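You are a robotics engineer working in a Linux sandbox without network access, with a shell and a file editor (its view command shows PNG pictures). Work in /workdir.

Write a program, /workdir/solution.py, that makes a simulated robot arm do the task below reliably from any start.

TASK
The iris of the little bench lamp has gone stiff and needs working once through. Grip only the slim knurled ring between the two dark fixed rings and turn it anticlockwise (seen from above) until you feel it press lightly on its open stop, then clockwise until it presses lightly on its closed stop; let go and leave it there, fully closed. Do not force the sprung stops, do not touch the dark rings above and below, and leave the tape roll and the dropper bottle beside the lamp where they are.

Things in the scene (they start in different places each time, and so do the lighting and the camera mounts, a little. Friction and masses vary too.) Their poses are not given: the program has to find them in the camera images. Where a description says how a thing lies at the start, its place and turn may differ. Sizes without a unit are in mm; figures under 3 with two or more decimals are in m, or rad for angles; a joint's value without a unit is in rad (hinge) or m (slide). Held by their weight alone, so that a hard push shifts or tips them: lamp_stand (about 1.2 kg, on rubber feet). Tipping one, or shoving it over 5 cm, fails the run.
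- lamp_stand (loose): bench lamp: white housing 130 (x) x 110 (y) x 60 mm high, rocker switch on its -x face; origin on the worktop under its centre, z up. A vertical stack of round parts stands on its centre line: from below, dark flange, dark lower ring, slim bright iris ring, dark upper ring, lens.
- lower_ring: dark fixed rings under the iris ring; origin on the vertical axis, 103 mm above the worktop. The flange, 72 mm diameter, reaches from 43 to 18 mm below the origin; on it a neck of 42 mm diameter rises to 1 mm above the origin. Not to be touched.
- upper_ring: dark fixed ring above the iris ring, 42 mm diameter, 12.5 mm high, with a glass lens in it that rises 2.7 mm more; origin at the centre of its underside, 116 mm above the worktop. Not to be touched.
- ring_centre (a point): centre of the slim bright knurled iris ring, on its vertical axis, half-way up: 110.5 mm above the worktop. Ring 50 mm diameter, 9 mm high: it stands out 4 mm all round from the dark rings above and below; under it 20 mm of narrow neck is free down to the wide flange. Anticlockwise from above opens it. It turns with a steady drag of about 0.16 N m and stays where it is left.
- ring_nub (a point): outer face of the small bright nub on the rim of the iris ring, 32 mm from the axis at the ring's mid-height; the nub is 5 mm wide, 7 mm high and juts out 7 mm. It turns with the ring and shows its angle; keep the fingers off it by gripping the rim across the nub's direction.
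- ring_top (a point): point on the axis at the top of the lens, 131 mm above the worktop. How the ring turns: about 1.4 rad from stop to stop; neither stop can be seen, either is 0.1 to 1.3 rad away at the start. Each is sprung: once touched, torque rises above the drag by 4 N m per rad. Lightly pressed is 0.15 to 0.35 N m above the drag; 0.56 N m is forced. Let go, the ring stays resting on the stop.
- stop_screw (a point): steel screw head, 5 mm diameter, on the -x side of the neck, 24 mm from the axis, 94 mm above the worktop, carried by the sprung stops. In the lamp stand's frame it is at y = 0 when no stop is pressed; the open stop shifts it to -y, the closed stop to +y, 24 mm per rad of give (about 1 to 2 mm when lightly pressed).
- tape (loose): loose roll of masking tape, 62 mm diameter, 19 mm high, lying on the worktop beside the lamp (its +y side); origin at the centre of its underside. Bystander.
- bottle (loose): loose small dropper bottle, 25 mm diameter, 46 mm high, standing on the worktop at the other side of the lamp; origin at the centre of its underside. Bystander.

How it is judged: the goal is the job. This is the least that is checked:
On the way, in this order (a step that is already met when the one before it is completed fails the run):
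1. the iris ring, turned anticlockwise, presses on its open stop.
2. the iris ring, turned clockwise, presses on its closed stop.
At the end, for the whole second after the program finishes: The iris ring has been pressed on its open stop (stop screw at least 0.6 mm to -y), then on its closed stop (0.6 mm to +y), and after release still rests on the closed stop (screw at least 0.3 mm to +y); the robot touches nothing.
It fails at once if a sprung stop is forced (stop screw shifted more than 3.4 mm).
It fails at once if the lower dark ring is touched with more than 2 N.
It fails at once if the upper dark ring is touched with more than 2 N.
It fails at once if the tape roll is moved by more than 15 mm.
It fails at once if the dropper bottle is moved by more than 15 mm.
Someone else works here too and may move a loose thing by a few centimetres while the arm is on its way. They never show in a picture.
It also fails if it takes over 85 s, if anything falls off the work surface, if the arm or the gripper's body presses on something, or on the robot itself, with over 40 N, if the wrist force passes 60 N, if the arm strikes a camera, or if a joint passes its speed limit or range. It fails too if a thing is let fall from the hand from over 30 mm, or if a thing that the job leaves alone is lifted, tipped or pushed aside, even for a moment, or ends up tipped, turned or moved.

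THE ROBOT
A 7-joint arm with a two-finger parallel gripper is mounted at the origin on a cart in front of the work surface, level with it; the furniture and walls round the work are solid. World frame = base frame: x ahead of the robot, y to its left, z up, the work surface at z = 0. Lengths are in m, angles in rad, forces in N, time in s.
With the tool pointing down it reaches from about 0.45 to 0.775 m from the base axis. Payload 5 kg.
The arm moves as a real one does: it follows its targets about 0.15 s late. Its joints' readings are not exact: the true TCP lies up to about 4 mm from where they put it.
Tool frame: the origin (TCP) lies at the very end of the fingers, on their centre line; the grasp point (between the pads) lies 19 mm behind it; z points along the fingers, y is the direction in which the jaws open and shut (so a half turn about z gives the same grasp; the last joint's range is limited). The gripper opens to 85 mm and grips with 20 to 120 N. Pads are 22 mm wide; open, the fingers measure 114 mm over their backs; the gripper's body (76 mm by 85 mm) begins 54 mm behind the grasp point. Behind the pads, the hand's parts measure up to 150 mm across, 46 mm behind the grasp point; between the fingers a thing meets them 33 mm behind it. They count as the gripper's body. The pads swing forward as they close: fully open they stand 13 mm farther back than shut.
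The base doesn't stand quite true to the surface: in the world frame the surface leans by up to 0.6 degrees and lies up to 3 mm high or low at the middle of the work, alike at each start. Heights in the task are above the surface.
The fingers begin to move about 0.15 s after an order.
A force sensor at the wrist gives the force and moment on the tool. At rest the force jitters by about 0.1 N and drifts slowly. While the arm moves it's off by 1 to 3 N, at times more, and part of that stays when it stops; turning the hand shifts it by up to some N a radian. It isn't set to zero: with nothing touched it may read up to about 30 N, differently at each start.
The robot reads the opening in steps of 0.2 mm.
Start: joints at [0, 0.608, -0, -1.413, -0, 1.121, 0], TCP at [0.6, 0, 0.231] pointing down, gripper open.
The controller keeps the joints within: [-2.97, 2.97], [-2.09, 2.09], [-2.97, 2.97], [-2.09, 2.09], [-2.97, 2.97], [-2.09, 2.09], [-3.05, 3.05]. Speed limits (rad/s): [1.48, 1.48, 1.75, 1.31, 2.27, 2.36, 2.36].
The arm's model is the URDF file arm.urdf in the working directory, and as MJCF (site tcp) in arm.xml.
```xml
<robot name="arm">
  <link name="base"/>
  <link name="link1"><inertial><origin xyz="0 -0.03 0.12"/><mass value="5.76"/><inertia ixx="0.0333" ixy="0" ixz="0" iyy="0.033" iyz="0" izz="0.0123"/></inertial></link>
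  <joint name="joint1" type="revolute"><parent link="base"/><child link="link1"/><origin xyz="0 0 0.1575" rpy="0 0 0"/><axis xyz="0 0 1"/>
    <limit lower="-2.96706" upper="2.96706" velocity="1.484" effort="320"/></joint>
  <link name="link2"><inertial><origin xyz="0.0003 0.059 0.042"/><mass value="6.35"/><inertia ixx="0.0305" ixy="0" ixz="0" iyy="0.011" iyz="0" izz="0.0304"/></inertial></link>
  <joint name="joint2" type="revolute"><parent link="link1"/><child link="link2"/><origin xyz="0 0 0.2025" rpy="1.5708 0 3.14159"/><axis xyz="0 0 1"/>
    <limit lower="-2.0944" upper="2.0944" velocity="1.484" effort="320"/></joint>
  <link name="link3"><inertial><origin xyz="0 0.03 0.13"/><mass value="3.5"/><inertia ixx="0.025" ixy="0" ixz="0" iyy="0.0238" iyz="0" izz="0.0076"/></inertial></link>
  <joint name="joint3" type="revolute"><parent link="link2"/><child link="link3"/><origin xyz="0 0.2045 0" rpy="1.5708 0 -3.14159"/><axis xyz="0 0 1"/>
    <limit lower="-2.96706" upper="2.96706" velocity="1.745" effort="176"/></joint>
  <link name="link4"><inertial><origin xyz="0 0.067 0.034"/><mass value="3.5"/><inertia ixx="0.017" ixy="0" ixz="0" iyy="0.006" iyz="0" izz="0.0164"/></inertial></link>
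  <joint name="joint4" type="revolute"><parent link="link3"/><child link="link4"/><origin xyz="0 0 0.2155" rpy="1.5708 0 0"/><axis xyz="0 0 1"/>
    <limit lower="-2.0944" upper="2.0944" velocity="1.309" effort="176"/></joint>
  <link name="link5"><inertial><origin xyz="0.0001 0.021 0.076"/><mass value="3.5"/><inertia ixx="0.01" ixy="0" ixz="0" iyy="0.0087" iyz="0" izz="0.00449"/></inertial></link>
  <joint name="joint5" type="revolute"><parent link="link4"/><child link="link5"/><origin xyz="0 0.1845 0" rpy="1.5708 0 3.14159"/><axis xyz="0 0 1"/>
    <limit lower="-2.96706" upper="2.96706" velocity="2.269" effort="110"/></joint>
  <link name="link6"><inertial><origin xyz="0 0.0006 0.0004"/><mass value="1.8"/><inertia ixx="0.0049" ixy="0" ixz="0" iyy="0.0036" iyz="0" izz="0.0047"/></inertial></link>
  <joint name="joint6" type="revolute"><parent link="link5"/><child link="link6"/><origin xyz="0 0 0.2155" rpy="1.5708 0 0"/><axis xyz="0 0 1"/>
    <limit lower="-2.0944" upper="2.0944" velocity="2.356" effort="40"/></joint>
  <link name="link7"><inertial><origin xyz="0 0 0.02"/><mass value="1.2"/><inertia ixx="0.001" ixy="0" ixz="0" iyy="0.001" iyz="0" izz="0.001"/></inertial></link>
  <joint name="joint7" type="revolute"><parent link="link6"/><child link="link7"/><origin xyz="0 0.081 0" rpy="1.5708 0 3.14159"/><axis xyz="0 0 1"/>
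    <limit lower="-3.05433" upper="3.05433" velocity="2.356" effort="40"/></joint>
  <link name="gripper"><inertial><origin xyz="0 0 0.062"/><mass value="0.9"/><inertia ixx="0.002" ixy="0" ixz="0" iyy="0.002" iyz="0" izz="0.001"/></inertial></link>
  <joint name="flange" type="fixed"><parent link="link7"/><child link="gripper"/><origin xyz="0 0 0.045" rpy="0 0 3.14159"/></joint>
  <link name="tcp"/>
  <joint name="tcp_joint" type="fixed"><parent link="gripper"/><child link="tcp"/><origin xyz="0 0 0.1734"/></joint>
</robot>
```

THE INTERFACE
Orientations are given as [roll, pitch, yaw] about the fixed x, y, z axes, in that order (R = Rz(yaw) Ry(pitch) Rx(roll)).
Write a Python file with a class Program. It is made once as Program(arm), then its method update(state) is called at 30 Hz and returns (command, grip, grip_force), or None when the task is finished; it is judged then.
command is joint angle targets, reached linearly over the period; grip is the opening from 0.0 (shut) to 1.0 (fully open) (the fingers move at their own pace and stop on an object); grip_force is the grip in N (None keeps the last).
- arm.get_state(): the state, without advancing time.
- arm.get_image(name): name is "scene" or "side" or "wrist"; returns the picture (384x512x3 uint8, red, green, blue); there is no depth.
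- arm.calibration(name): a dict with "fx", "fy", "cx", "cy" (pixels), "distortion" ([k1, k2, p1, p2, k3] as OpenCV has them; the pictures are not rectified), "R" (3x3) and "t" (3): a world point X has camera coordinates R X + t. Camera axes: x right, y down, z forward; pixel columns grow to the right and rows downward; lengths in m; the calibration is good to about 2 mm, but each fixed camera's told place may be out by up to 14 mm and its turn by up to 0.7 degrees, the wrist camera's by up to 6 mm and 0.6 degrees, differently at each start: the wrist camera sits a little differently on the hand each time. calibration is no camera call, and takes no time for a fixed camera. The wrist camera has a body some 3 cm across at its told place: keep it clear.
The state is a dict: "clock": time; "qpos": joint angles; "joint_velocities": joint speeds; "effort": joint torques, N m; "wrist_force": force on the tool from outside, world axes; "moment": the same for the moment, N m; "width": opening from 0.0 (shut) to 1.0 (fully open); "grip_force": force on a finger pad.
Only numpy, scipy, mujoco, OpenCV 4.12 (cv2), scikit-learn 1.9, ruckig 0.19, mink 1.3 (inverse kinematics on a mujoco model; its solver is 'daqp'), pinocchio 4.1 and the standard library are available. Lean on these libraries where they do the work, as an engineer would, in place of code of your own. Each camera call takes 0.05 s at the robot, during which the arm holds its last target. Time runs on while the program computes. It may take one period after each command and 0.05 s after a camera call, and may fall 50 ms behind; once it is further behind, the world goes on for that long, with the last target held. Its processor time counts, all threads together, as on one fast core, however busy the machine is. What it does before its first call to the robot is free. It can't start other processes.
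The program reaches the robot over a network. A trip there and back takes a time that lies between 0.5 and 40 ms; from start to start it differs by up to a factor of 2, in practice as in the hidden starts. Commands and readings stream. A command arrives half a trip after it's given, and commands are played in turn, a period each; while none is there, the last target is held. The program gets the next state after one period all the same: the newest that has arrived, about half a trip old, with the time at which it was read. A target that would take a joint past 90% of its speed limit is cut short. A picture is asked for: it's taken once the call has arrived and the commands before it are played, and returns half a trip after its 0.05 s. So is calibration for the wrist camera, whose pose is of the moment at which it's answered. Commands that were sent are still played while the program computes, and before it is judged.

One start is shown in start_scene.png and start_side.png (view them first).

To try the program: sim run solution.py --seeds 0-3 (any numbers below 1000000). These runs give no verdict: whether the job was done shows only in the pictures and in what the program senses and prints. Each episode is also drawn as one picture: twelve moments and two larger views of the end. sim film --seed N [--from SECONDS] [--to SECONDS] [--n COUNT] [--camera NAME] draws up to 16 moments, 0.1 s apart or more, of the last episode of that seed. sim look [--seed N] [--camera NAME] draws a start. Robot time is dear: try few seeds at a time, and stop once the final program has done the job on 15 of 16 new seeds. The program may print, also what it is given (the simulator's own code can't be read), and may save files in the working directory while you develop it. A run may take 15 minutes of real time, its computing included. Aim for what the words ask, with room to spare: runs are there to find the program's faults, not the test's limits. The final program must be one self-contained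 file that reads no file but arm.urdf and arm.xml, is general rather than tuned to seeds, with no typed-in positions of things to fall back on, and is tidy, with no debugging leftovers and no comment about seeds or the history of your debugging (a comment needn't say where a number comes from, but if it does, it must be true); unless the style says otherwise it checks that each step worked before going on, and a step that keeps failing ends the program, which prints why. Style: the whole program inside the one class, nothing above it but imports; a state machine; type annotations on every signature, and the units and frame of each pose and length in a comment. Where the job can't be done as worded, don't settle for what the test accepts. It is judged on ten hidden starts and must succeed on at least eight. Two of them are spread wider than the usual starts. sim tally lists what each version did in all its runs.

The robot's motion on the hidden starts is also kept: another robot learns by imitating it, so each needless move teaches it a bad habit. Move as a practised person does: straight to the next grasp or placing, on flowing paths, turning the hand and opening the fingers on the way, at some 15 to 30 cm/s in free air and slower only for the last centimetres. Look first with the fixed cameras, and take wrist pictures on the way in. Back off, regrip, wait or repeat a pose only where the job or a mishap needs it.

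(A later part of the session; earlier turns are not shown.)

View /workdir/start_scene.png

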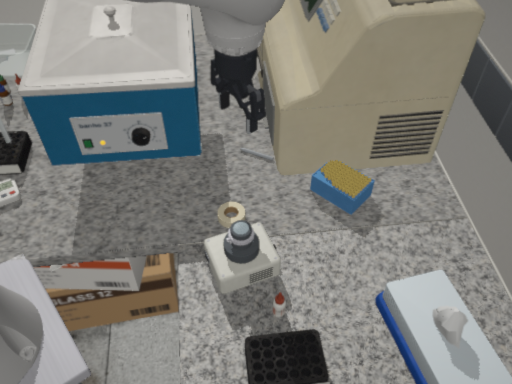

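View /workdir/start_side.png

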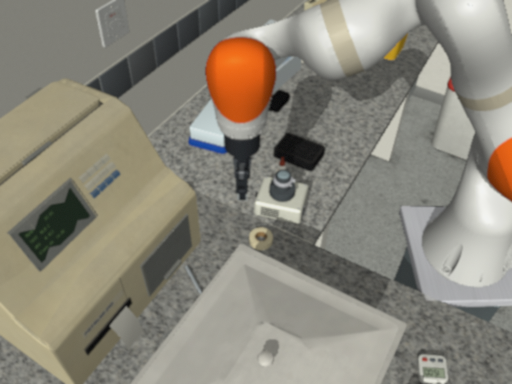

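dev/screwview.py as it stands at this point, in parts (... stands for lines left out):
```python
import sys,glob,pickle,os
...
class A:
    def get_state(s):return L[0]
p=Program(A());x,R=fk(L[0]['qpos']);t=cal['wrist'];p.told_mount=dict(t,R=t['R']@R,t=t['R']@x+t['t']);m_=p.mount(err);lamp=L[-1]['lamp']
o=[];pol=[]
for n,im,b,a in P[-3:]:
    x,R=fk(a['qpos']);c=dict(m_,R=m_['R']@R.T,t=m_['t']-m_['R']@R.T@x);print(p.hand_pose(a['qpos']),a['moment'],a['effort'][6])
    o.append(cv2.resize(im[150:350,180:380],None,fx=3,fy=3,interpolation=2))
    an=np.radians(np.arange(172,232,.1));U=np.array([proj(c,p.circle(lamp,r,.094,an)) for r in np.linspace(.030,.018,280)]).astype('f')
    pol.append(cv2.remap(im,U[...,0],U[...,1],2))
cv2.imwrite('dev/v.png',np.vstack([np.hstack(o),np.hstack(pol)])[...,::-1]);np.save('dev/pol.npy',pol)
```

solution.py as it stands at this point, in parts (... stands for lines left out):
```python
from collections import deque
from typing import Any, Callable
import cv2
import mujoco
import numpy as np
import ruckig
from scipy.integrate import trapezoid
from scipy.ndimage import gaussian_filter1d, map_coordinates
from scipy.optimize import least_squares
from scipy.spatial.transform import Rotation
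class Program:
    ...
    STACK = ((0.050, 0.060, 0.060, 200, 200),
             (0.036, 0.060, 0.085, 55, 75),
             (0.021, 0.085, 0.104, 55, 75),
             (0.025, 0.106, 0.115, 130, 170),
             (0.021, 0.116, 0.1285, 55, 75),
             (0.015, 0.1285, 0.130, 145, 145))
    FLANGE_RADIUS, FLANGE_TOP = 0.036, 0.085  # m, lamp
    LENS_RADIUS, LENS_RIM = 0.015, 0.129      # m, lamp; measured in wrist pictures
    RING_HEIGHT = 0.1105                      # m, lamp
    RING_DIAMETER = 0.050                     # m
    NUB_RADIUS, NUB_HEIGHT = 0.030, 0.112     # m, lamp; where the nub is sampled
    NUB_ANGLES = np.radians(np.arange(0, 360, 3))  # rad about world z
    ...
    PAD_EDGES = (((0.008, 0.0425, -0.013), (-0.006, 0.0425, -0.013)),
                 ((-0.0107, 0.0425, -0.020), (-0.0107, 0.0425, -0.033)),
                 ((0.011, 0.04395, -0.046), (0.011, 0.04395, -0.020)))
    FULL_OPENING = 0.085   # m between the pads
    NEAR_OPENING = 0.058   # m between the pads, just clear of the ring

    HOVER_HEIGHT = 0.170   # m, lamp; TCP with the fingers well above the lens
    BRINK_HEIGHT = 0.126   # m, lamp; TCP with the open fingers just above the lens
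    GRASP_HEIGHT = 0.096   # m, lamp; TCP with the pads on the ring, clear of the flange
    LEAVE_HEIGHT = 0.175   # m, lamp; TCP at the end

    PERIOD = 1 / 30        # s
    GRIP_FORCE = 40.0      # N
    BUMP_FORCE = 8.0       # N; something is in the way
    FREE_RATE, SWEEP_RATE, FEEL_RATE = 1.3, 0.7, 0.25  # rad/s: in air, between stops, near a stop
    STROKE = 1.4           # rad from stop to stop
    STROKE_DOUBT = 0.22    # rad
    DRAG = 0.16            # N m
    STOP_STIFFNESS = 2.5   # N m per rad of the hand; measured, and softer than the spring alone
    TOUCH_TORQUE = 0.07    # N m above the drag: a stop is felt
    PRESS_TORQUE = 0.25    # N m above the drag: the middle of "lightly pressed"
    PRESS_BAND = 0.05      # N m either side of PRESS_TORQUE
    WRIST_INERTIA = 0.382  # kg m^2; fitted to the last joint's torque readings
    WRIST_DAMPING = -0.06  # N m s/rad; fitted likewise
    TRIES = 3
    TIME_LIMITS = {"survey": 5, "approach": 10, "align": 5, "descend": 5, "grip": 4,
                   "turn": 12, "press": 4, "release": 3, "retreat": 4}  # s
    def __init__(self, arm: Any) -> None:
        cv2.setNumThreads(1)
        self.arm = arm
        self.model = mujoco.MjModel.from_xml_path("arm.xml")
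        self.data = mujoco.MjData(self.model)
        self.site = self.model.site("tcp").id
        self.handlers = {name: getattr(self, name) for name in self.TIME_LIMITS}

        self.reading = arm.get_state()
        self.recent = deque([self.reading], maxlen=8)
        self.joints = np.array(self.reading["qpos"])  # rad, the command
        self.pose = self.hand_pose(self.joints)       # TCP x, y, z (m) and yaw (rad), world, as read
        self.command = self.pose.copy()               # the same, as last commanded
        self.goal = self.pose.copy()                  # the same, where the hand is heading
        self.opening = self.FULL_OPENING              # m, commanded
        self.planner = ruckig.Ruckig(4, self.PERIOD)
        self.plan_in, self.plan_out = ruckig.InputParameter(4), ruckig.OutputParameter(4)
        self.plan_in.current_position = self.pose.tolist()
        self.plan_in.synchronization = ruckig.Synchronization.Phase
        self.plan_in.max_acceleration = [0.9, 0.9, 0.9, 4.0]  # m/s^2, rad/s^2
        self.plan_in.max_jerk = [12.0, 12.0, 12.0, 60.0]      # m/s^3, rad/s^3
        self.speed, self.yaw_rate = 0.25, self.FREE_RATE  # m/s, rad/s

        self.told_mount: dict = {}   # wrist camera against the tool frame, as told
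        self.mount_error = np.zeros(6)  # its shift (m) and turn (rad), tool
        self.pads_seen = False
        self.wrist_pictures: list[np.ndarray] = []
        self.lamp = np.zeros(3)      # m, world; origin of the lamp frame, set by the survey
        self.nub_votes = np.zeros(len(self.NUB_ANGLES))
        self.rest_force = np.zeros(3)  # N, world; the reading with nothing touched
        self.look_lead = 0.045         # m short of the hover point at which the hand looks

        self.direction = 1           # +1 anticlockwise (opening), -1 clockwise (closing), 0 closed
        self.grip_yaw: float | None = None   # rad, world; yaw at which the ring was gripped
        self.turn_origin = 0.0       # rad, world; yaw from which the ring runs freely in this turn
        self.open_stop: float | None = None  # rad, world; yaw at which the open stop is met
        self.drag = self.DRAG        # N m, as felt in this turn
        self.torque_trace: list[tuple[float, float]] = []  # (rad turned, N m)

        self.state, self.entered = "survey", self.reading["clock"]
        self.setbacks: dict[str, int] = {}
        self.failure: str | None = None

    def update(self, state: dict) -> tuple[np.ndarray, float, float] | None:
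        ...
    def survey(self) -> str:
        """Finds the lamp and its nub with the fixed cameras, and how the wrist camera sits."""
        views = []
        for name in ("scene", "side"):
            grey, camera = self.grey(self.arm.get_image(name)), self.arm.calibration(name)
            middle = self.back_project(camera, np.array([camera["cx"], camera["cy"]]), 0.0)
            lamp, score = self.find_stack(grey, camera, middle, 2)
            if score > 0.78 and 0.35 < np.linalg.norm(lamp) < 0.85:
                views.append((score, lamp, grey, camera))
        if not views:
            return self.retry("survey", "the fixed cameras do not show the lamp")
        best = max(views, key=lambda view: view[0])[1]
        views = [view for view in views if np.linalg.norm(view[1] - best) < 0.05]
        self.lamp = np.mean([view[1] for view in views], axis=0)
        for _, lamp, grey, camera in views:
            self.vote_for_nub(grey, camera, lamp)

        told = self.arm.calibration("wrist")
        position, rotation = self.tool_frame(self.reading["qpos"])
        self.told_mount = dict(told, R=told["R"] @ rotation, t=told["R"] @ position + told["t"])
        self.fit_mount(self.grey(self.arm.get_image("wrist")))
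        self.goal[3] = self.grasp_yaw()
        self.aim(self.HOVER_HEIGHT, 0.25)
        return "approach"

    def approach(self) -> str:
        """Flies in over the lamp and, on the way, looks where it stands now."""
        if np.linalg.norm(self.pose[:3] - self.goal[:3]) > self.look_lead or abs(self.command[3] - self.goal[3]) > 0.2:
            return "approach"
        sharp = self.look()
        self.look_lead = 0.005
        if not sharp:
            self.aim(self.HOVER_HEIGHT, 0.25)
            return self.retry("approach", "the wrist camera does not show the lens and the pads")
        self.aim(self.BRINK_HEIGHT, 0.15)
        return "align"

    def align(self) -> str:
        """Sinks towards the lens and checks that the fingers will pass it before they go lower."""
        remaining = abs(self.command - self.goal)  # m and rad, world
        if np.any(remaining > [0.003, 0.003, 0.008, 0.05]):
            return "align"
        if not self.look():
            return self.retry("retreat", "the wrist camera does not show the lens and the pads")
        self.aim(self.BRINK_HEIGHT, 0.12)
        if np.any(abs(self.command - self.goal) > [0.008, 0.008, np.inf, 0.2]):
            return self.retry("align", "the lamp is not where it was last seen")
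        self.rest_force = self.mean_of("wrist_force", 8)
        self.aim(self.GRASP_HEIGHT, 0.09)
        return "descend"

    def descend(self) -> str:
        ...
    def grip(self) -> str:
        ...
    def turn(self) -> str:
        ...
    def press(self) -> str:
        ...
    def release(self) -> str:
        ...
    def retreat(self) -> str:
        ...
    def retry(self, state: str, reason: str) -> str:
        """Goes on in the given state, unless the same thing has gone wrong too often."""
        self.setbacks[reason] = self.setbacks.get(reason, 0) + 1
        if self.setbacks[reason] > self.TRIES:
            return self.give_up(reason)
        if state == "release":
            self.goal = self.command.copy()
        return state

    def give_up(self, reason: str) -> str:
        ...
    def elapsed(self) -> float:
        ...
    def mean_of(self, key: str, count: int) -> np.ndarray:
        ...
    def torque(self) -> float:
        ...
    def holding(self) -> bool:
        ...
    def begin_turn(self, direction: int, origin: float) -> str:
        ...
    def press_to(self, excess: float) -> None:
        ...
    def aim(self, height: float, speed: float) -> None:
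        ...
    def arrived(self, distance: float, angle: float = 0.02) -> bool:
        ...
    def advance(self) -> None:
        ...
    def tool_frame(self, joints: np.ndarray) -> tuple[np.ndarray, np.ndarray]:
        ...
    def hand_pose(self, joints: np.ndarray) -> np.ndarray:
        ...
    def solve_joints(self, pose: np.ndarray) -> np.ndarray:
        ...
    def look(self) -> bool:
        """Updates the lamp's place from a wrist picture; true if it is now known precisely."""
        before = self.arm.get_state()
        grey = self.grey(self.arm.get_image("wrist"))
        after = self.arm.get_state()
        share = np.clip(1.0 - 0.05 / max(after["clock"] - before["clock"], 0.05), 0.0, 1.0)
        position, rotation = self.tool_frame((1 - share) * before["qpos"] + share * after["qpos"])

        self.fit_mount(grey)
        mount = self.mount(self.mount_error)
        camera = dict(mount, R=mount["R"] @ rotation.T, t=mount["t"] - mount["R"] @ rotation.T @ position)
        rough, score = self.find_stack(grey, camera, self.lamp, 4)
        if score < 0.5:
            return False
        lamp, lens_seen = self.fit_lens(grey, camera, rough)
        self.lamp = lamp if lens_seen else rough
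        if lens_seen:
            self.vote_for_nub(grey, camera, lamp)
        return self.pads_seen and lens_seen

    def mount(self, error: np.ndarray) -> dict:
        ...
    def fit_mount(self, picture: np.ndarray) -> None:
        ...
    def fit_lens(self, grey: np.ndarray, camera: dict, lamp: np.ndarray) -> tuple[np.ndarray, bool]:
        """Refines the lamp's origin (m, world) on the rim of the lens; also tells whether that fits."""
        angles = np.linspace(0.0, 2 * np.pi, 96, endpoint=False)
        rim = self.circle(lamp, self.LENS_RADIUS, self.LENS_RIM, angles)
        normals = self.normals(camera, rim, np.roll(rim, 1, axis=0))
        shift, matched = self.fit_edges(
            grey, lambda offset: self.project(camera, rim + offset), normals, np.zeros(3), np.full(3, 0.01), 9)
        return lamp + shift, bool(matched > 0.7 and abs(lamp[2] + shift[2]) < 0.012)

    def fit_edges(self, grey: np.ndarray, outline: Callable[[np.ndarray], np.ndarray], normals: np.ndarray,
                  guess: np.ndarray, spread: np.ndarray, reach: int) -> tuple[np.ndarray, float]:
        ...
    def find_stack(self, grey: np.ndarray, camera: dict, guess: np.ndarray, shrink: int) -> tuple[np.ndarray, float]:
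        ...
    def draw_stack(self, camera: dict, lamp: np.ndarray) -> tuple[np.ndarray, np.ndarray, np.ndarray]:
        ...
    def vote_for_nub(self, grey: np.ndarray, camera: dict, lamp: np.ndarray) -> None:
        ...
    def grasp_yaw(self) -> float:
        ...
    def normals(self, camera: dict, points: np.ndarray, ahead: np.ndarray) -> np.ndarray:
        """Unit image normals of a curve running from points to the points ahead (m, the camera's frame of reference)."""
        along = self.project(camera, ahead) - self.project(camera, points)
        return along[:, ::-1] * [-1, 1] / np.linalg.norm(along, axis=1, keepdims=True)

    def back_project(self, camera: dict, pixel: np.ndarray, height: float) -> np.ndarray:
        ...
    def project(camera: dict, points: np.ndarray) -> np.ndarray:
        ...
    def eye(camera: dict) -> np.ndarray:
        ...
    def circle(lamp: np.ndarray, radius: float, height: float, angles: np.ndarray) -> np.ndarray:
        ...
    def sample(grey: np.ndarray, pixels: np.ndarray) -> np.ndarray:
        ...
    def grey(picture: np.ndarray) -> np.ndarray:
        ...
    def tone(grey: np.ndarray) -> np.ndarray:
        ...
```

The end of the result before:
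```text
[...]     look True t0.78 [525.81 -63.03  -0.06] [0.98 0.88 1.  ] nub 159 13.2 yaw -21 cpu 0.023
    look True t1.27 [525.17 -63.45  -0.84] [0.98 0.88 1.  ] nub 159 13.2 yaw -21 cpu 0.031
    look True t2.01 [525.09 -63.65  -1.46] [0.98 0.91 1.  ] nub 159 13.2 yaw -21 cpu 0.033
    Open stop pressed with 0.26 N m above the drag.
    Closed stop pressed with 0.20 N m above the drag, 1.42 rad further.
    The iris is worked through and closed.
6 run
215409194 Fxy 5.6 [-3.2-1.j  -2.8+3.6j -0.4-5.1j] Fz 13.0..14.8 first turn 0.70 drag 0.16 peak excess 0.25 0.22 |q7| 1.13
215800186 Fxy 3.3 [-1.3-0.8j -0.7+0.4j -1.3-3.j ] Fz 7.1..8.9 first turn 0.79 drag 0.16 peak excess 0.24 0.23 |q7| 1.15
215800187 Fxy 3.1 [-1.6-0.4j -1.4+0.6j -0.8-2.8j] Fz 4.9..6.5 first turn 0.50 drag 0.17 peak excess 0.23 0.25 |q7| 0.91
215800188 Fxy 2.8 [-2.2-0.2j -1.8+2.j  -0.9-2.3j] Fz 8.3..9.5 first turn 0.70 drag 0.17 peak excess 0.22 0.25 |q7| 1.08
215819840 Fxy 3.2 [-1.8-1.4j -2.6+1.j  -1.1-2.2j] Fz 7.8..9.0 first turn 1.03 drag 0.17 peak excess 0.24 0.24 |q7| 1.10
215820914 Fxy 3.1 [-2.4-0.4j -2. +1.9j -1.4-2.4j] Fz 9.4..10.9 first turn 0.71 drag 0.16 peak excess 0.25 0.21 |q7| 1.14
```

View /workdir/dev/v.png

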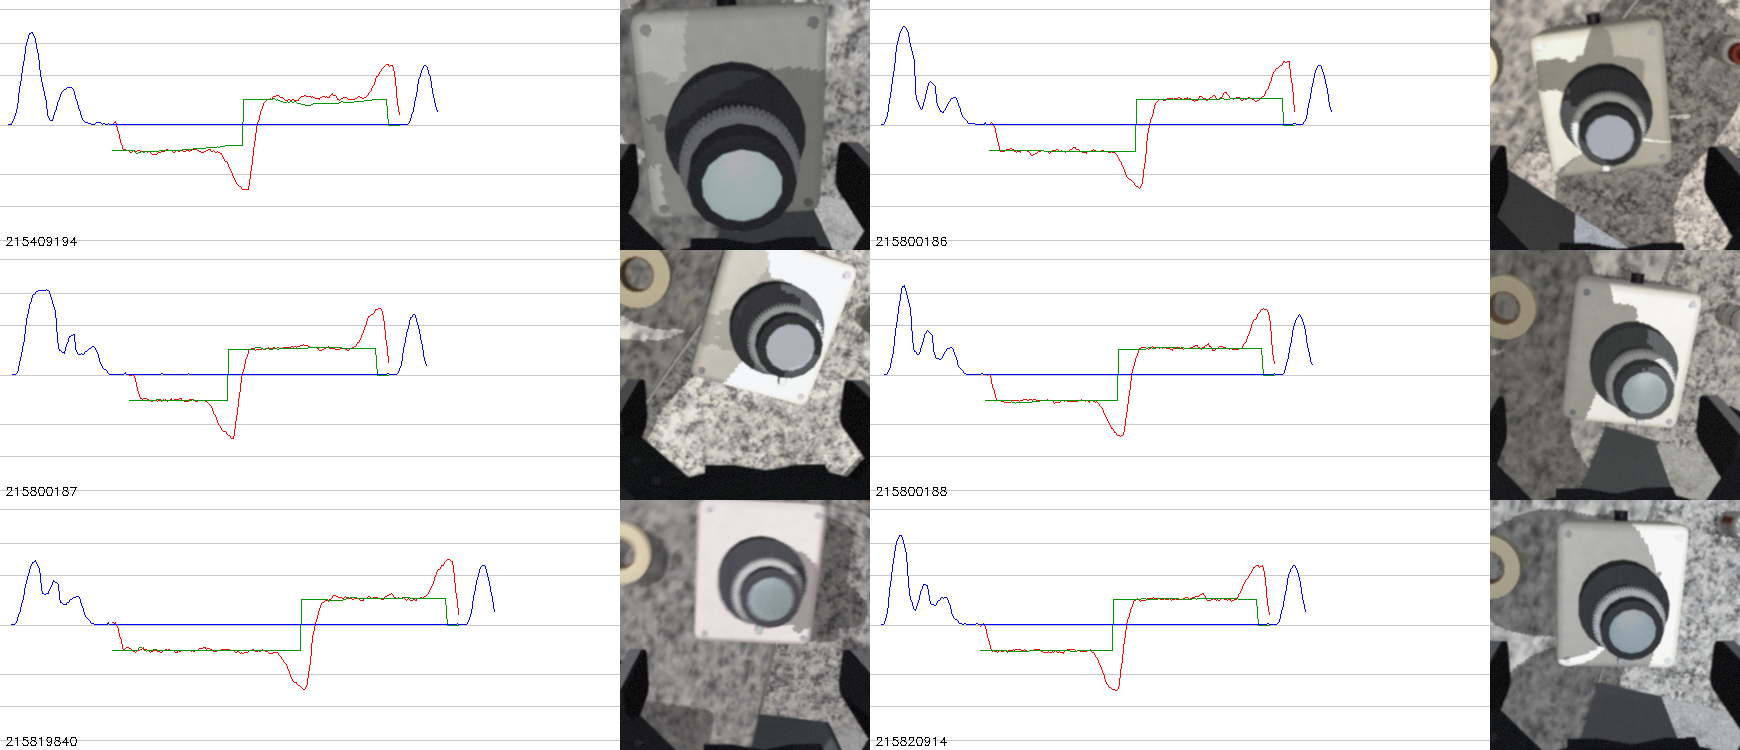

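```bash
cd /workdir; sed -i 's/BRINK_HEIGHT = 0.126/BRINK_HEIGHT = 0.130/; s/        if score < 0.5:/        if score < 0.5 or np.linalg.norm(rough - self.lamp) > 0.12:/' solution.py
sed -i 's/s.id=int(_t.time()\*1000)%10\*\*9/s.id=int(_t.time())%10**6*1000+int(abs(s.reading["wrist_force"][0])*1e5)%1000/' dev/wrap.txt
cat solution.py dev/wrap.txt > dev/mishap.py; cat >> dev/mishap.py <<'E'
_B2=Program
class Program(_B2):
    n=0;slip=0
    def survey(s):
        r=super().survey(); s.k=0 if s.lamp[0]>.65 else 1 if s.lamp[0]>.55 else 2
        s.lamp[:2]+=[(.03,.045),(.035,-.04),(0,0)][s.k]; s.aim(s.HOVER_HEIGHT,.25); return r
    def approach(s):
        r=super().approach()
        if r=='align' and s.k==2 and not s.n: s.n=1; s.lamp[:2]+=(.015,.035); s.aim(s.BRINK_HEIGHT,.15)
        return r
    def holding(s):
        if s.k==2 and s.state=='turn' and not s.slip and s.pose[3]-s.turn_origin>.45: s.slip=1; return False
        return super().holding()
E
sim run dev/mishap.py --seeds 9,11,12 | grep -v -e drawn -e printed; python dev/sum.py 3; cp dev/v.png dev/v2.png
cat solution.py dev/wrap.txt > dev/screw2.py; sed -n '/^_B2/,$p' dev/screw.py | sed 's/<3.5/<2.7/' >> dev/screw2.py; sim run dev/screw2.py --seeds 1 | tail -5; python dev/screwview.py
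python -c "
import numpy as np
for p in np.load('dev/pol.npy'):
    g=p[150:190].mean((0,2));g=np.maximum(g-(np.median(g)+g.max())/2,0);print('screw mm',np.radians(.1*(g@np.arange(len(g)))/g.sum())*24)"
```

View /workdir/dev/v.png

```text
seed 9: ran (11.41 s)
  peaks (forces smoothed over 0.04 s; joint_speed as a share of its limit): {'wrist_N': 6.04, 'joint_speed': 0.55}
    id 216192763
    survey t0.00 [ 658.08 -166.12    0.  ] [0.92 0.8  0.98] nub 204 17.0 yaw 25 cpu 0.088
    look False t0.92 [ 662.76 -184.83    0.  ] [0.99 0.5  0.62] nub 204 17.0 yaw 25 cpu 0.036
    RETRY the wrist camera does not show the lens and the pads
    look True t1.69 [ 660.4  -185.25   -1.01] [0.98 0.9  1.  ] nub 204 17.0 yaw 25 cpu 0.033
    look True t2.12 [ 660.13 -185.43   -1.79] [0.98 0.91 1.  ] nub 204 17.0 yaw 25 cpu 0.021
    look True t2.89 [ 659.7  -185.69   -1.65] [0.98 0.91 1.  ] nub 204 17.0 yaw 25 cpu 0.038
    Open stop pressed with 0.22 N m above the drag.
    Closed stop pressed with 0.26 N m above the drag, 1.44 rad further.
    The iris is worked through and closed.
seed 11: ran (13.37 s)
  peaks (forces smoothed over 0.04 s; joint_speed as a share of its limit): {'wrist_N': 11.65, 'joint_speed': 0.36}
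    id 216192341
    survey t0.00 [592.42 -81.53   0.  ] [0.89 0.81 1.  ] nub 138 5.4 yaw -36 cpu 0.101
    look True t0.92 [598.63 -75.55   5.89] [1.   0.84 0.74] nub 138 5.4 yaw -38 cpu 0.037
    look True t1.52 [594.77 -72.31   0.2 ] [1.  0.8 1. ] nub 138 5.4 yaw -38 cpu 0.035
    look True t2.35 [594.3  -72.45  -1.73] [1.   0.85 1.  ] nub 138 5.4 yaw -38 cpu 0.035
    Open stop pressed with 0.21 N m above the drag.
    Closed stop pressed with 0.23 N m above the drag, 1.44 rad further.
    The iris is worked through and closed.
seed 12: ran (15.37 s, 0.05 s of it while the program computed)
  peaks (forces smoothed over 0.04 s; joint_speed as a share of its limit): {'wrist_N': 11.43, 'joint_speed': 0.54}
    id 216192335
    survey t0.00 [524.57 -68.05   0.  ] [0.91 0.86 0.98] nub 159 13.2 yaw -21 cpu 0.125
    look True t0.82 [525.84 -62.96  -0.09] [0.98 0.88 1.  ] nub 159 13.2 yaw -21 cpu 0.029
    look True t1.32 [525.4  -63.25  -0.75] [0.98 0.85 1.  ] nub 159 13.2 yaw -21 cpu 0.038
    RETRY the lamp is not where it was last seen
    look True t1.82 [525.27 -63.32  -1.05] [0.98 0.88 1.  ] nub 159 13.2 yaw -21 cpu 0.037
    look True t2.59 [525.08 -63.71  -1.44] [0.98 0.91 1.  ] nub 159 13.2 yaw -21 cpu 0.032
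    RETRY the ring slips from the fingers
    look True t6.46 [525.23 -63.39  -0.45] [0.98 0.91 1.  ] nub 186 13.2 yaw 6 cpu 0.033
    look True t6.86 [525.15 -63.37  -0.89] [0.98 0.89 1.  ] nub 186 13.2 yaw 6 cpu 0.030
    look True t7.66 [525.11 -63.61  -1.45] [0.98 0.9  1.  ] nub 186 13.2 yaw 6 cpu 0.034
    Open stop pressed with 0.20 N m above the drag.
    Closed stop pressed with 0.20 N m above the drag, 1.44 rad further.
    The iris is worked through and closed.
3 run
216192335 Fxy 3.6 [-2.2-1.1j -2.5+1.3j -0.6-3.5j] Fz 0.3..10.6 first turn 0.70 drag 0.16 peak excess 0.21 0.21 |q7| 1.15
216192341 Fxy 4.5 [-3.3-1.4j -3.4+2.2j -2.3-3.4j] Fz 10.3..11.6 first turn 1.03 drag 0.17 peak excess 0.25 0.23 |q7| 1.10
216192763 Fxy 1.6 [-0.9+0.j  -0.8+0.5j -0.2-0.2j] Fz 3.7..5.4 first turn 0.32 drag 0.17 peak excess 0.22 0.25 |q7| 1.04
    Open stop pressed with 0.24 N m above the drag.
    Closed stop pressed with 0.24 N m above the drag, 1.42 rad further.
    The iris is worked through and closed.
seed 1 drawn, picture: /workdir/pics/film_32_1.png
1 run
[ 0.5488 -0.1434  0.0949 -2.9471] [-0.2645  0.0114  0.353 ] 0.11094200614690712
[ 0.5488 -0.1434  0.0949 -3.1237] [-0.4252  0.1047  0.5821] 0.40004428431175443
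[ 0.5486 -0.1432  0.0947 -3.1239] [-0.0991 -0.114   0.1689] 0.002229365807728401
screw mm 13.432265303636907
screw mm 12.072115813985022
screw mm 12.214971089714812
```

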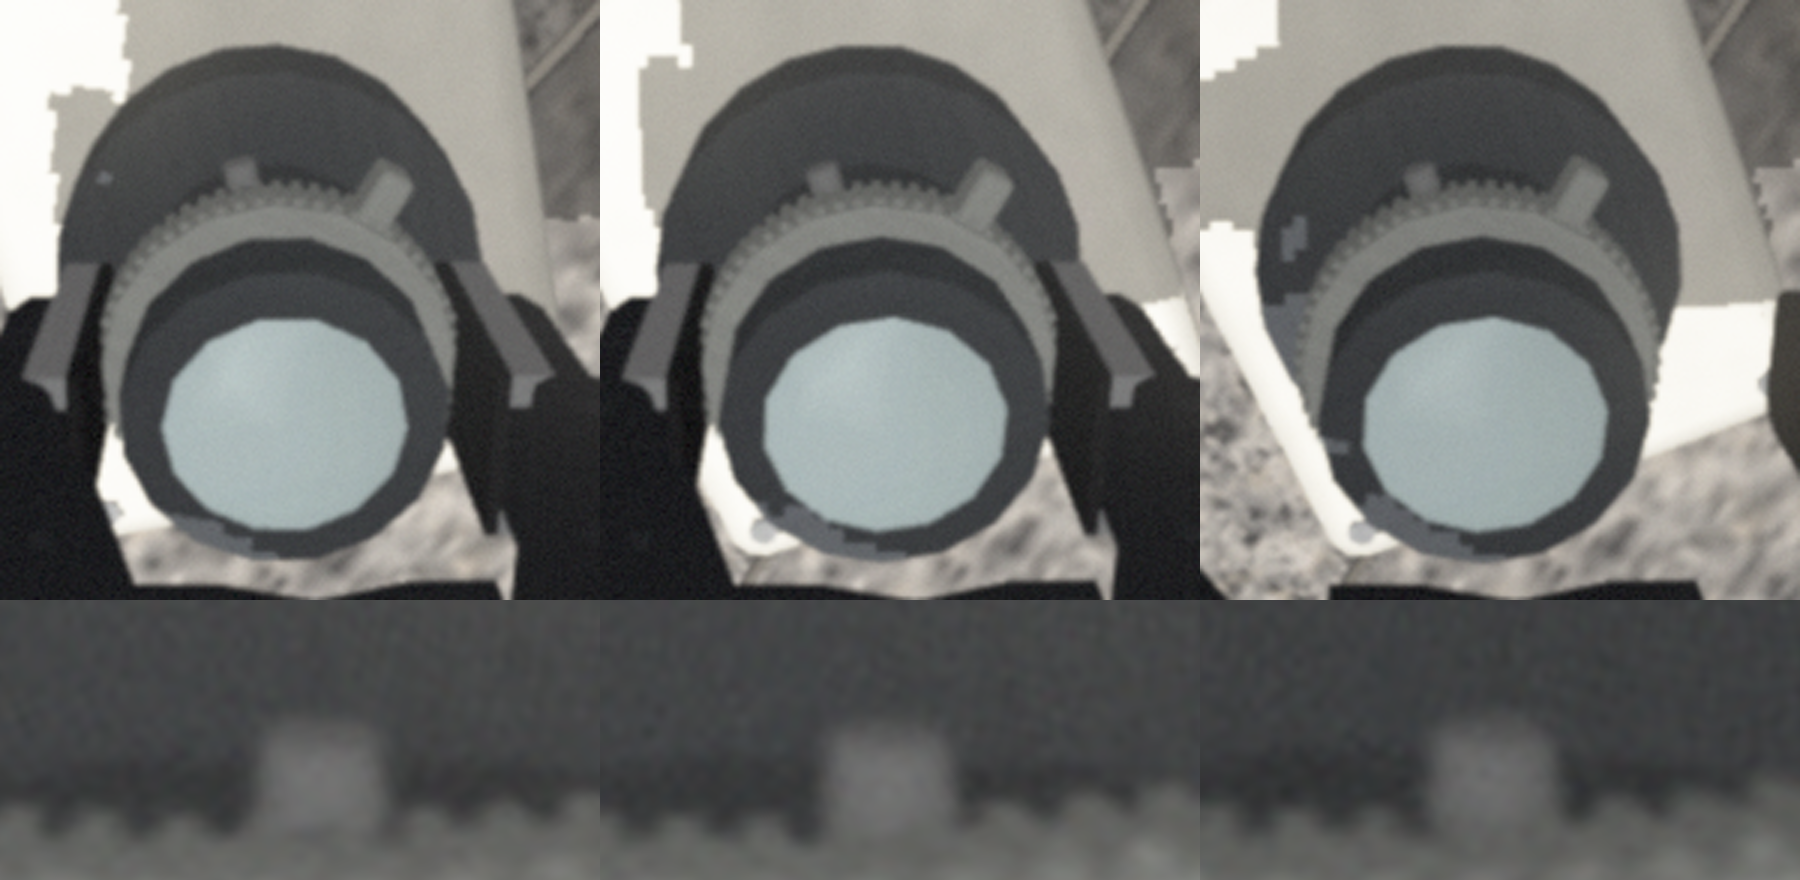

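```bash
cd /workdir; cat > dev/ed.py <<'E'
s=open('solution.py').read()
def R(a,b):
    global s
    assert s.count(a)==1,a
    s=s.replace(a,b)
R('''        told = self.arm.calibration("wrist")
        position, rotation = self.tool_frame(self.reading["qpos"])
        self.told_mount = dict(told, R=told["R"] @ rotation, t=told["R"] @ position + told["t"])
        self.fit_mount(self.grey(self.arm.get_image("wrist")))
''','''        if not self.told_mount:
            told = self.arm.calibration("wrist")
            position, rotation = self.tool_frame(self.reading["qpos"])
            self.told_mount = dict(told, R=told["R"] @ rotation, t=told["R"] @ position + told["t"])
            self.fit_mount(self.grey(self.arm.get_image("wrist")))
''')
R('''            self.aim(self.HOVER_HEIGHT, 0.25)
            return self.retry("approach", "the wrist camera does not show the lens and the pads")''',
'''            glimpsed = np.linalg.norm(self.lamp[:2] - self.goal[:2]) > 0.005
            self.aim(self.HOVER_HEIGHT, 0.25)
            return self.retry("approach" if glimpsed else "survey", "the wrist picture is not clear")''')
R('"the wrist camera does not show the lens and the pads"','"the wrist picture is not clear"')
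R("score > 0.78","score > 0.75");R("score < 0.5 ","score < 0.45 ");R("matched > 0.7","matched > 0.8")
R('''            return self.give_up(reason)
''','''            return self.give_up(reason)
        print(f"Trying again: {reason}.")
''')
R("        self.nub_votes = np.zeros(len(self.NUB_ANGLES))\n","        self.nub_votes = np.zeros(len(self.NUB_ANGLES))  # log weight of each direction\n")
R("(m, the camera's frame of reference)","(m, framed as in project)")
open('solution.py','w').write(s)
E
python dev/ed.py
cat solution.py dev/wrap.txt > dev/mishap2.py; cat >> dev/mishap2.py <<'E'
_B2=Program
class Program(_B2):
    n=0
    def survey(s):
        r=super().survey()
        if not s.n: s.n=1; s.lamp[:2]+=(.065,.05) if s.lamp[0]>.6 else (.05,.04); s.aim(s.HOVER_HEIGHT,.25)
        return r
E
sim run dev/mishap2.py --seeds 9,12 | grep -v -e drawn -e printed; sed -n 1,335p solution.py
```

```text
seed 9: ran (11.47 s)
  peaks (forces smoothed over 0.04 s; joint_speed as a share of its limit): {'wrist_N': 6.0, 'joint_speed': 0.81}
    id 216265763
    survey t0.00 [ 658.08 -166.12    0.  ] [0.92 0.8  0.98] nub 204 17.0 yaw 25 cpu 0.074
    look False t0.95 [ 665.32 -186.39    0.  ] [0.99 0.63 0.78] nub 204 17.0 yaw 25 cpu 0.028
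    RETRY the wrist picture is not clear
    Trying again: the wrist picture is not clear.
    look True t1.79 [ 660.36 -185.28   -0.95] [0.98 0.9  1.  ] nub 204 17.0 yaw 25 cpu 0.031
    look True t2.23 [ 660.09 -185.4    -1.72] [0.98 0.9  1.  ] nub 204 17.0 yaw 25 cpu 0.023
    look True t2.99 [ 659.68 -185.67   -1.62] [0.98 0.91 1.  ] nub 204 17.0 yaw 25 cpu 0.037
    Open stop pressed with 0.24 N m above the drag.
    Closed stop pressed with 0.23 N m above the drag, 1.43 rad further.
    The iris is worked through and closed.
seed 12: ran (11.96 s)
  peaks (forces smoothed over 0.04 s; joint_speed as a share of its limit): {'wrist_N': 11.7, 'joint_speed': 0.38}
    id 216265335
    survey t0.00 [524.57 -68.05   0.  ] [0.91 0.86 0.98] nub 159 13.2 yaw -21 cpu 0.073
    look True t0.68 [526.24 -62.7    0.34] [0.99 0.83 1.  ] nub 159 13.2 yaw -21 cpu 0.043
    look True t1.21 [525.57 -63.35  -0.65] [0.98 0.87 1.  ] nub 159 13.2 yaw -21 cpu 0.023
    look True t2.01 [525.09 -63.69  -1.4 ] [0.98 0.91 1.  ] nub 159 13.2 yaw -21 cpu 0.034
    Open stop pressed with 0.23 N m above the drag.
    Closed stop pressed with 0.22 N m above the drag, 1.43 rad further.
    The iris is worked through and closed.
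2 run
from collections import deque
from typing import Any, Callable

import cv2
import mujoco
import numpy as np
import ruckig
from scipy.integrate import trapezoid
from scipy.ndimage import gaussian_filter1d, map_coordinates
from scipy.optimize import least_squares
from scipy.spatial.transform import Rotation


class Program:
    """Works the iris ring of the bench lamp onto its open stop, then onto its closed stop.

    States: survey -> approach -> align -> descend -> grip -> turn -> press (open stop)
            -> turn -> press (closed stop) -> release -> retreat -> done.

    Units are m, rad, s, N and N m unless a comment says otherwise. Frames: "world" is the
    robot's base, "tool" is at the TCP, "lamp" has the world's axes and its origin on the
    worktop under the ring. A "camera" is a calibration dict; "px" are image pixels.
    """

    # The round parts from below: radius, bottom, top (m, lamp), grey of the side, grey of the top.
    STACK = ((0.050, 0.060, 0.060, 200, 200),
             (0.036, 0.060, 0.085, 55, 75),
             (0.021, 0.085, 0.104, 55, 75),
             (0.025, 0.106, 0.115, 130, 170),
             (0.021, 0.116, 0.1285, 55, 75),
             (0.015, 0.1285, 0.130, 145, 145))
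    FLANGE_RADIUS, FLANGE_TOP = 0.036, 0.085  # m, lamp
    LENS_RADIUS, LENS_RIM = 0.015, 0.129      # m, lamp; measured in wrist pictures
    RING_HEIGHT = 0.1105                      # m, lamp
    RING_DIAMETER = 0.050                     # m
    NUB_RADIUS, NUB_HEIGHT = 0.030, 0.112     # m, lamp; where the nub is sampled
    NUB_ANGLES = np.radians(np.arange(0, 360, 3))  # rad about world z

    # Straight edges of the open +y pad, end to end (m, tool); measured in wrist pictures.
    PAD_EDGES = (((0.008, 0.0425, -0.013), (-0.006, 0.0425, -0.013)),
                 ((-0.0107, 0.0425, -0.020), (-0.0107, 0.0425, -0.033)),
                 ((0.011, 0.04395, -0.046), (0.011, 0.04395, -0.020)))
    FULL_OPENING = 0.085   # m between the pads
    NEAR_OPENING = 0.058   # m between the pads, just clear of the ring

    HOVER_HEIGHT = 0.170   # m, lamp; TCP with the fingers well above the lens
    BRINK_HEIGHT = 0.130   # m, lamp; TCP with the open fingers just above the lens
    GRASP_HEIGHT = 0.096   # m, lamp; TCP with the pads on the ring, clear of the flange
    LEAVE_HEIGHT = 0.175   # m, lamp; TCP at the end

    PERIOD = 1 / 30        # s
    GRIP_FORCE = 40.0      # N
    BUMP_FORCE = 8.0       # N; something is in the way
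    FREE_RATE, SWEEP_RATE, FEEL_RATE = 1.3, 0.7, 0.25  # rad/s: in air, between stops, near a stop
    STROKE = 1.4           # rad from stop to stop
    STROKE_DOUBT = 0.22    # rad
    DRAG = 0.16            # N m
    STOP_STIFFNESS = 2.5   # N m per rad of the hand; measured, and softer than the spring alone
    TOUCH_TORQUE = 0.07    # N m above the drag: a stop is felt
    PRESS_TORQUE = 0.25    # N m above the drag: the middle of "lightly pressed"
    PRESS_BAND = 0.05      # N m either side of PRESS_TORQUE
    WRIST_INERTIA = 0.382  # kg m^2; fitted to the last joint's torque readings
    WRIST_DAMPING = -0.06  # N m s/rad; fitted likewise
    TRIES = 3
    TIME_LIMITS = {"survey": 5, "approach": 10, "align": 5, "descend": 5, "grip": 4,
                   "turn": 12, "press": 4, "release": 3, "retreat": 4}  # s

    def __init__(self, arm: Any) -> None:
        cv2.setNumThreads(1)
        self.arm = arm
        self.model = mujoco.MjModel.from_xml_path("arm.xml")
        self.data = mujoco.MjData(self.model)
        self.site = self.model.site("tcp").id
        self.handlers = {name: getattr(self, name) for name in self.TIME_LIMITS}

        self.reading = arm.get_state()
        self.recent = deque([self.reading], maxlen=8)
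        self.joints = np.array(self.reading["qpos"])  # rad, the command
        self.pose = self.hand_pose(self.joints)       # TCP x, y, z (m) and yaw (rad), world, as read
        self.command = self.pose.copy()               # the same, as last commanded
        self.goal = self.pose.copy()                  # the same, where the hand is heading
        self.opening = self.FULL_OPENING              # m, commanded
        self.planner = ruckig.Ruckig(4, self.PERIOD)
        self.plan_in, self.plan_out = ruckig.InputParameter(4), ruckig.OutputParameter(4)
        self.plan_in.current_position = self.pose.tolist()
        self.plan_in.synchronization = ruckig.Synchronization.Phase
        self.plan_in.max_acceleration = [0.9, 0.9, 0.9, 4.0]  # m/s^2, rad/s^2
        self.plan_in.max_jerk = [12.0, 12.0, 12.0, 60.0]      # m/s^3, rad/s^3
        self.speed, self.yaw_rate = 0.25, self.FREE_RATE  # m/s, rad/s

        self.told_mount: dict = {}   # wrist camera against the tool frame, as told
        self.mount_error = np.zeros(6)  # its shift (m) and turn (rad), tool
        self.pads_seen = False
        self.wrist_pictures: list[np.ndarray] = []
        self.lamp = np.zeros(3)      # m, world; origin of the lamp frame, set by the survey
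        self.nub_votes = np.zeros(len(self.NUB_ANGLES))  # log weight of each direction
        self.rest_force = np.zeros(3)  # N, world; the reading with nothing touched
        self.look_lead = 0.045         # m short of the hover point at which the hand looks

        self.direction = 1           # +1 anticlockwise (opening), -1 clockwise (closing), 0 closed
        self.grip_yaw: float | None = None   # rad, world; yaw at which the ring was gripped
        self.turn_origin = 0.0       # rad, world; yaw from which the ring runs freely in this turn
        self.open_stop: float | None = None  # rad, world; yaw at which the open stop is met
        self.drag = self.DRAG        # N m, as felt in this turn
        self.torque_trace: list[tuple[float, float]] = []  # (rad turned, N m)

        self.state, self.entered = "survey", self.reading["clock"]
        self.setbacks: dict[str, int] = {}
        self.failure: str | None = None

    def update(self, state: dict) -> tuple[np.ndarray, float, float] | None:
        self.reading = state
        if state["clock"] > self.recent[-1]["clock"]:
            self.recent.append(state)
        self.pose = self.hand_pose(state["qpos"])
        if self.elapsed() > self.TIME_LIMITS[self.state]:
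            following = self.give_up(f"'{self.state}' did not finish in time")
        else:
            following = self.handlers[self.state]()
        if following == "done":
            print(f"Failed: {self.failure}." if self.failure else "The iris is worked through and closed.")
            return None
        if following != self.state:
            self.state, self.entered = following, state["clock"]
        self.advance()
        return self.joints.copy(), self.opening / self.FULL_OPENING, self.GRIP_FORCE

    # ---- States: each returns the name of the next one ----

    def survey(self) -> str:
        """Finds the lamp and its nub with the fixed cameras, and how the wrist camera sits."""
        views = []
        for name in ("scene", "side"):
            grey, camera = self.grey(self.arm.get_image(name)), self.arm.calibration(name)
            middle = self.back_project(camera, np.array([camera["cx"], camera["cy"]]), 0.0)
            lamp, score = self.find_stack(grey, camera, middle, 2)
            if score > 0.75 and 0.35 < np.linalg.norm(lamp) < 0.85:
                views.append((score, lamp, grey, camera))
        if not views:
            return self.retry("survey", "the fixed cameras do not show the lamp")
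        best = max(views, key=lambda view: view[0])[1]
        views = [view for view in views if np.linalg.norm(view[1] - best) < 0.05]
        self.lamp = np.mean([view[1] for view in views], axis=0)
        for _, lamp, grey, camera in views:
            self.vote_for_nub(grey, camera, lamp)

        if not self.told_mount:
            told = self.arm.calibration("wrist")
            position, rotation = self.tool_frame(self.reading["qpos"])
            self.told_mount = dict(told, R=told["R"] @ rotation, t=told["R"] @ position + told["t"])
            self.fit_mount(self.grey(self.arm.get_image("wrist")))
        self.goal[3] = self.grasp_yaw()
        self.aim(self.HOVER_HEIGHT, 0.25)
        return "approach"

    def approach(self) -> str:
        """Flies in over the lamp and, on the way, looks where it stands now."""
        if np.linalg.norm(self.pose[:3] - self.goal[:3]) > self.look_lead or abs(self.command[3] - self.goal[3]) > 0.2:
            return "approach"
        sharp = self.look()
        self.look_lead = 0.005
        if not sharp:
            glimpsed = np.linalg.norm(self.lamp[:2] - self.goal[:2]) > 0.005
            self.aim(self.HOVER_HEIGHT, 0.25)
            return self.retry("approach" if glimpsed else "survey", "the wrist picture is not clear")
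        self.aim(self.BRINK_HEIGHT, 0.15)
        return "align"

    def align(self) -> str:
        """Sinks towards the lens and checks that the fingers will pass it before they go lower."""
        remaining = abs(self.command - self.goal)  # m and rad, world
        if np.any(remaining > [0.003, 0.003, 0.008, 0.05]):
            return "align"
        if not self.look():
            return self.retry("retreat", "the wrist picture is not clear")
        self.aim(self.BRINK_HEIGHT, 0.12)
        if np.any(abs(self.command - self.goal) > [0.008, 0.008, np.inf, 0.2]):
            return self.retry("align", "the lamp is not where it was last seen")
        self.rest_force = self.mean_of("wrist_force", 8)
        self.aim(self.GRASP_HEIGHT, 0.09)
        return "descend"

    def descend(self) -> str:
        """Lowers the open fingers round the ring and centres them on it from a last picture."""
        if np.linalg.norm(self.mean_of("wrist_force", 2) - self.rest_force) > self.BUMP_FORCE:
            return self.retry("retreat", "the fingers bump into something on the way down")
        if not self.arrived(0.002):
            return "descend"
        if not self.look() or np.linalg.norm(self.lamp[:2] - self.goal[:2]) > 0.015:
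            return self.retry("retreat", "the ring is not between the fingers")
        self.aim(self.GRASP_HEIGHT, 0.05)
        self.opening = self.NEAR_OPENING
        return "grip"

    def grip(self) -> str:
        """Closes on the ring once centred; the opening shows whether the pads are on its rim."""
        if self.opening == self.NEAR_OPENING:
            if np.allclose(self.command, self.goal, atol=2e-4):
                self.opening = 0.0
            return "grip"
        widths = [reading["width"] * self.FULL_OPENING for reading in self.recent][-4:]  # m
        if np.ptp(widths) > 0.0003 or self.reading["grip_force"] < 0.5 * self.GRIP_FORCE:
            return "grip"
        if not self.holding():
            return self.retry("release", "the pads do not close on the ring's rim")
        self.grip_yaw, self.open_stop = self.pose[3], None
        return self.begin_turn(1, self.pose[3])

    def turn(self) -> str:
        """Turns the ring until its torque rises above the drag; slowly where a stop may be."""
        if not self.holding():
            return self.retry("release", "the ring slips from the fingers")
        turned = self.direction * (self.pose[3] - self.turn_origin)  # rad
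        if turned > self.STROKE + self.STROKE_DOUBT:
            return self.give_up("no stop is felt within the ring's stroke")

        torque = self.torque()
        self.torque_trace.append((turned, torque))
        behind = [felt for angle, felt in self.torque_trace if 0.03 < angle < turned - 0.04]
        drag_felt = len(behind) >= 3
        if drag_felt:
            self.drag = float(np.median(behind))
        if torque - self.drag > self.TOUCH_TORQUE * (1 if drag_felt else 2):
            self.press_to(torque - self.drag)
            return "press"

        sweeping = (self.open_stop is not None
                    and self.open_stop - self.command[3] < self.STROKE - self.STROKE_DOUBT)
        self.yaw_rate = self.SWEEP_RATE if sweeping else self.FEEL_RATE
        self.goal[3] = self.command[3] + 0.3 * self.direction
        return "turn"

    def press(self) -> str:
        """Settles on the stop with a light torque."""
        excess = self.torque() - self.drag  # N m
        if not self.arrived(0.002, 0.004) and excess < self.PRESS_TORQUE + self.PRESS_BAND:
            return "press"
        if excess < self.TOUCH_TORQUE:
            return self.retry("turn", "the ring catches where there is no stop")
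        if abs(excess - self.PRESS_TORQUE) > self.PRESS_BAND:
            self.press_to(excess)
            return "press"
        stop = self.pose[3] - self.direction * excess / self.STOP_STIFFNESS  # rad, world yaw
        if self.direction > 0:
            print(f"Open stop pressed with {excess:.2f} N m above the drag.")
            self.open_stop = stop
            return self.begin_turn(-1, stop)
        stroke = self.open_stop - stop  # rad
        if abs(stroke - self.STROKE) > self.STROKE_DOUBT:
            return self.give_up(f"the ring stops {stroke:.2f} rad from its open stop")
        print(f"Closed stop pressed with {excess:.2f} N m above the drag, {stroke:.2f} rad further.")
        self.direction = 0
        return "release"

    def release(self) -> str:
        """Opens the fingers with the hand still, so that the ring stays as it is."""
        if self.grip_yaw is not None:
            steps = round((self.pose[3] - self.grip_yaw) / self.NUB_ANGLES[1])
            self.nub_votes, self.grip_yaw = np.roll(self.nub_votes, steps), None  # the nub has turned too
        self.opening = self.FULL_OPENING
        return "retreat" if self.reading["width"] * self.FULL_OPENING > self.NEAR_OPENING else "release"

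    def retreat(self) -> str:
        """Lifts straight off the lamp: to finish, or to try again after a mishap."""
        finished = self.direction == 0 or self.failure is not None
        self.goal[2] = self.lamp[2] + (self.LEAVE_HEIGHT if finished else self.HOVER_HEIGHT)
        self.speed, self.yaw_rate = 0.2, self.FREE_RATE
        if not self.arrived(0.003):
            return "retreat"
        return "done" if finished else "approach"

    # ---- Shared by the states ----

    def retry(self, state: str, reason: str) -> str:
        """Goes on in the given state, unless the same thing has gone wrong too often."""
        self.setbacks[reason] = self.setbacks.get(reason, 0) + 1
        if self.setbacks[reason] > self.TRIES:
            return self.give_up(reason)
        print(f"Trying again: {reason}.")
        if state == "release":
            self.goal = self.command.copy()
        return state

    def give_up(self, reason: str) -> str:
        """Notes why the job failed and gets clear of the lamp if the fingers are round it."""
        self.failure = self.failure or reason
        self.goal = self.command.copy()
        return "release" if self.state in ("descend", "grip", "turn", "press") else "done"

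    def elapsed(self) -> float:
        """Time (s) spent in the present state."""
        return self.reading["clock"] - self.entered

    def mean_of(self, key: str, count: int) -> np.ndarray:
        """Mean of the last few readings of one entry of the robot's state."""
        return np.mean([reading[key] for reading in self.recent][-count:], axis=0)

    def torque(self) -> float:
        """Torque (N m) with which the ring resists the present turn, over the last four readings.

        It is read at the last joint, as the wrist sensor's zero wanders when the hand turns.
        """
        clock, effort, rate = np.array([(reading["clock"], reading["effort"][6], reading["joint_velocities"][6])
                                        for reading in self.recent][-4:]).T
        impulse = trapezoid(effort - self.WRIST_DAMPING * rate, clock) - self.WRIST_INERTIA * (rate[-1] - rate[0])
        return float(-self.direction * impulse / (clock[-1] - clock[0]))

    def holding(self) -> bool:
        """Whether the pads squeeze something as wide as the ring."""
        gap = self.reading["width"] * self.FULL_OPENING  # m
        return bool(abs(gap - self.RING_DIAMETER) < 0.004 and self.mean_of("grip_force", 3) > 10.0)

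    def begin_turn(self, direction: int, origin: float) -> str:
        """Starts a turn (+1 anticlockwise, -1 clockwise) that runs freely from a yaw (rad, world)."""
        self.direction, self.turn_origin = direction, origin
        self.drag, self.torque_trace = self.DRAG, []
        return "turn"

    def press_to(self, excess: float) -> None:
        """Aims at the yaw that presses lightly, given the present torque above the drag (N m)."""
        felt_at = self.hand_pose(self.mean_of("qpos", 4))[3]  # rad, world yaw
        self.goal[3] = felt_at + self.direction * (self.PRESS_TORQUE - excess) / self.STOP_STIFFNESS

    # ---- Motion ----

    def aim(self, height: float, speed: float) -> None:
        """Heads for the lamp's axis at a TCP height (m, lamp) and a speed (m/s), jaws across the nub."""
        self.goal[:3] = self.lamp + [0.0, 0.0, height]
        self.speed = speed
        yaw = self.grasp_yaw()
        if abs(np.sin(yaw - self.goal[3])) > 0.35:
            self.goal[3] = yaw

    def arrived(self, distance: float, angle: float = 0.02) -> bool:
        """Whether the command and the hand are both within a distance (m) and angle (rad) of the goal."""
```

```bash
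cd /workdir; sed -i 's/self.aim(self.HOVER_HEIGHT, 0.25)/self.aim(self.HOVER_HEIGHT, self.FREE_SPEED)/; s/= 0.25, self.FREE_RATE/= self.FREE_SPEED, self.FREE_RATE/; s/= 0.2, self.FREE_RATE/= self.FREE_SPEED, self.FREE_RATE/; s|^    FREE_RATE, SWEEP|    FREE_SPEED = 0.22      # m/s along each world axis, in air\n&|' solution.py
cat solution.py dev/wrap.txt > dev/mishap3.py; cat >> dev/mishap3.py <<'E'
_B2=Program
class Program(_B2):
    n=0
    def look(s):
        s.n+=1
        return s.n>1 and super().look()
E
sim run dev/mishap3.py --seeds 13 | grep -v -e drawn -e printed; sim run solution.py --seeds 100-107 | grep -v printed
```

```text
seed 13: ran (11.47 s)
  peaks (forces smoothed over 0.04 s; joint_speed as a share of its limit): {'wrist_N': 9.72, 'joint_speed': 0.36}
    id 216302156
    survey t0.00 [561.71 -65.86   0.  ] [0.91 0.86 0.99] nub 168 7.3 yaw -12 cpu 0.092
    RETRY the wrist picture is not clear
    Trying again: the wrist picture is not clear.
    survey t0.76 [561.2  -66.02   0.  ] [0.9  0.85] nub 168 7.3 yaw -12 cpu 0.034
    look True t1.01 [569.89 -62.86  -0.73] [0.99 0.89 1.  ] nub 168 7.3 yaw -12 cpu 0.028
    look True t1.46 [569.87 -62.78  -1.07] [0.99 0.9  1.  ] nub 168 7.3 yaw -12 cpu 0.036
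    look True t2.23 [569.4  -62.92  -1.45] [0.99 0.9  1.  ] nub 168 7.3 yaw -12 cpu 0.035
    Open stop pressed with 0.23 N m above the drag.
    Closed stop pressed with 0.24 N m above the drag, 1.43 rad further.
    The iris is worked through and closed.
1 run
seed 100: ran (13.3 s)
  peaks (forces smoothed over 0.04 s; joint_speed as a share of its limit): {'wrist_N': 9.49, 'joint_speed': 0.43}
    Trying again: the wrist picture is not clear.
    Open stop pressed with 0.24 N m above the drag.
    Closed stop pressed with 0.26 N m above the drag, 1.43 rad further.
    The iris is worked through and closed.
seed 101: ran (13.36 s)
  peaks (forces smoothed over 0.04 s; joint_speed as a share of its limit): {'wrist_N': 7.58, 'joint_speed': 0.3}
    Open stop pressed with 0.23 N m above the drag.
    Closed stop pressed with 0.21 N m above the drag, 1.43 rad further.
    The iris is worked through and closed.
seed 102: ran (12.95 s)
  peaks (forces smoothed over 0.04 s; joint_speed as a share of its limit): {'wrist_N': 11.22, 'joint_speed': 0.51}
    Open stop pressed with 0.23 N m above the drag.
    Closed stop pressed with 0.21 N m above the drag, 1.44 rad further.
    The iris is worked through and closed.
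seed 103: ran (11.02 s)
  peaks (forces smoothed over 0.04 s; joint_speed as a share of its limit): {'wrist_N': 9.02, 'joint_speed': 0.63}
    Open stop pressed with 0.22 N m above the drag.
    Closed stop pressed with 0.23 N m above the drag, 1.43 rad further.
    The iris is worked through and closed.
seed 104: ran (12.22 s)
  peaks (forces smoothed over 0.04 s; joint_speed as a share of its limit): {'wrist_N': 9.2, 'joint_speed': 0.3}
    Open stop pressed with 0.24 N m above the drag.
    Closed stop pressed with 0.23 N m above the drag, 1.43 rad further.
    The iris is worked through and closed.
seed 105: ran (14.63 s)
  peaks (forces smoothed over 0.04 s; joint_speed as a share of its limit): {'wrist_N': 10.14, 'joint_speed': 0.55}
    Trying again: the lamp is not where it was last seen.
    Trying again: the lamp is not where it was last seen.
    Trying again: the lamp is not where it was last seen.
    Open stop pressed with 0.22 N m above the drag.
    Closed stop pressed with 0.21 N m above the drag, 1.43 rad further.
    The iris is worked through and closed.
seed 106: ran (14.19 s)
  peaks (forces smoothed over 0.04 s; joint_speed as a share of its limit): {'wrist_N': 9.82, 'joint_speed': 0.48}
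    Open stop pressed with 0.22 N m above the drag.
    Closed stop pressed with 0.20 N m above the drag, 1.44 rad further.
    The iris is worked through and closed.
seed 107: ran (12.07 s)
  peaks (forces smoothed over 0.04 s; joint_speed as a share of its limit): {'wrist_N': 12.18, 'joint_speed': 0.6}
    Open stop pressed with 0.22 N m above the drag.
    Closed stop pressed with 0.22 N m above the drag, 1.43 rad further.
    The iris is worked through and closed.
seed 100 drawn, picture: /workdir/pics/film_43_100.png
seed 101 drawn, picture: /workdir/pics/film_43_101.png
seed 102 drawn, picture: /workdir/pics/film_43_102.png
seed 103 drawn, picture: /workdir/pics/film_43_103.png
seed 104 drawn, picture: /workdir/pics/film_43_104.png
seed 105 drawn, picture: /workdir/pics/film_43_105.png
seed 106 drawn, picture: /workdir/pics/film_43_106.png
seed 107 drawn, picture: /workdir/pics/film_43_107.png
8 run
```

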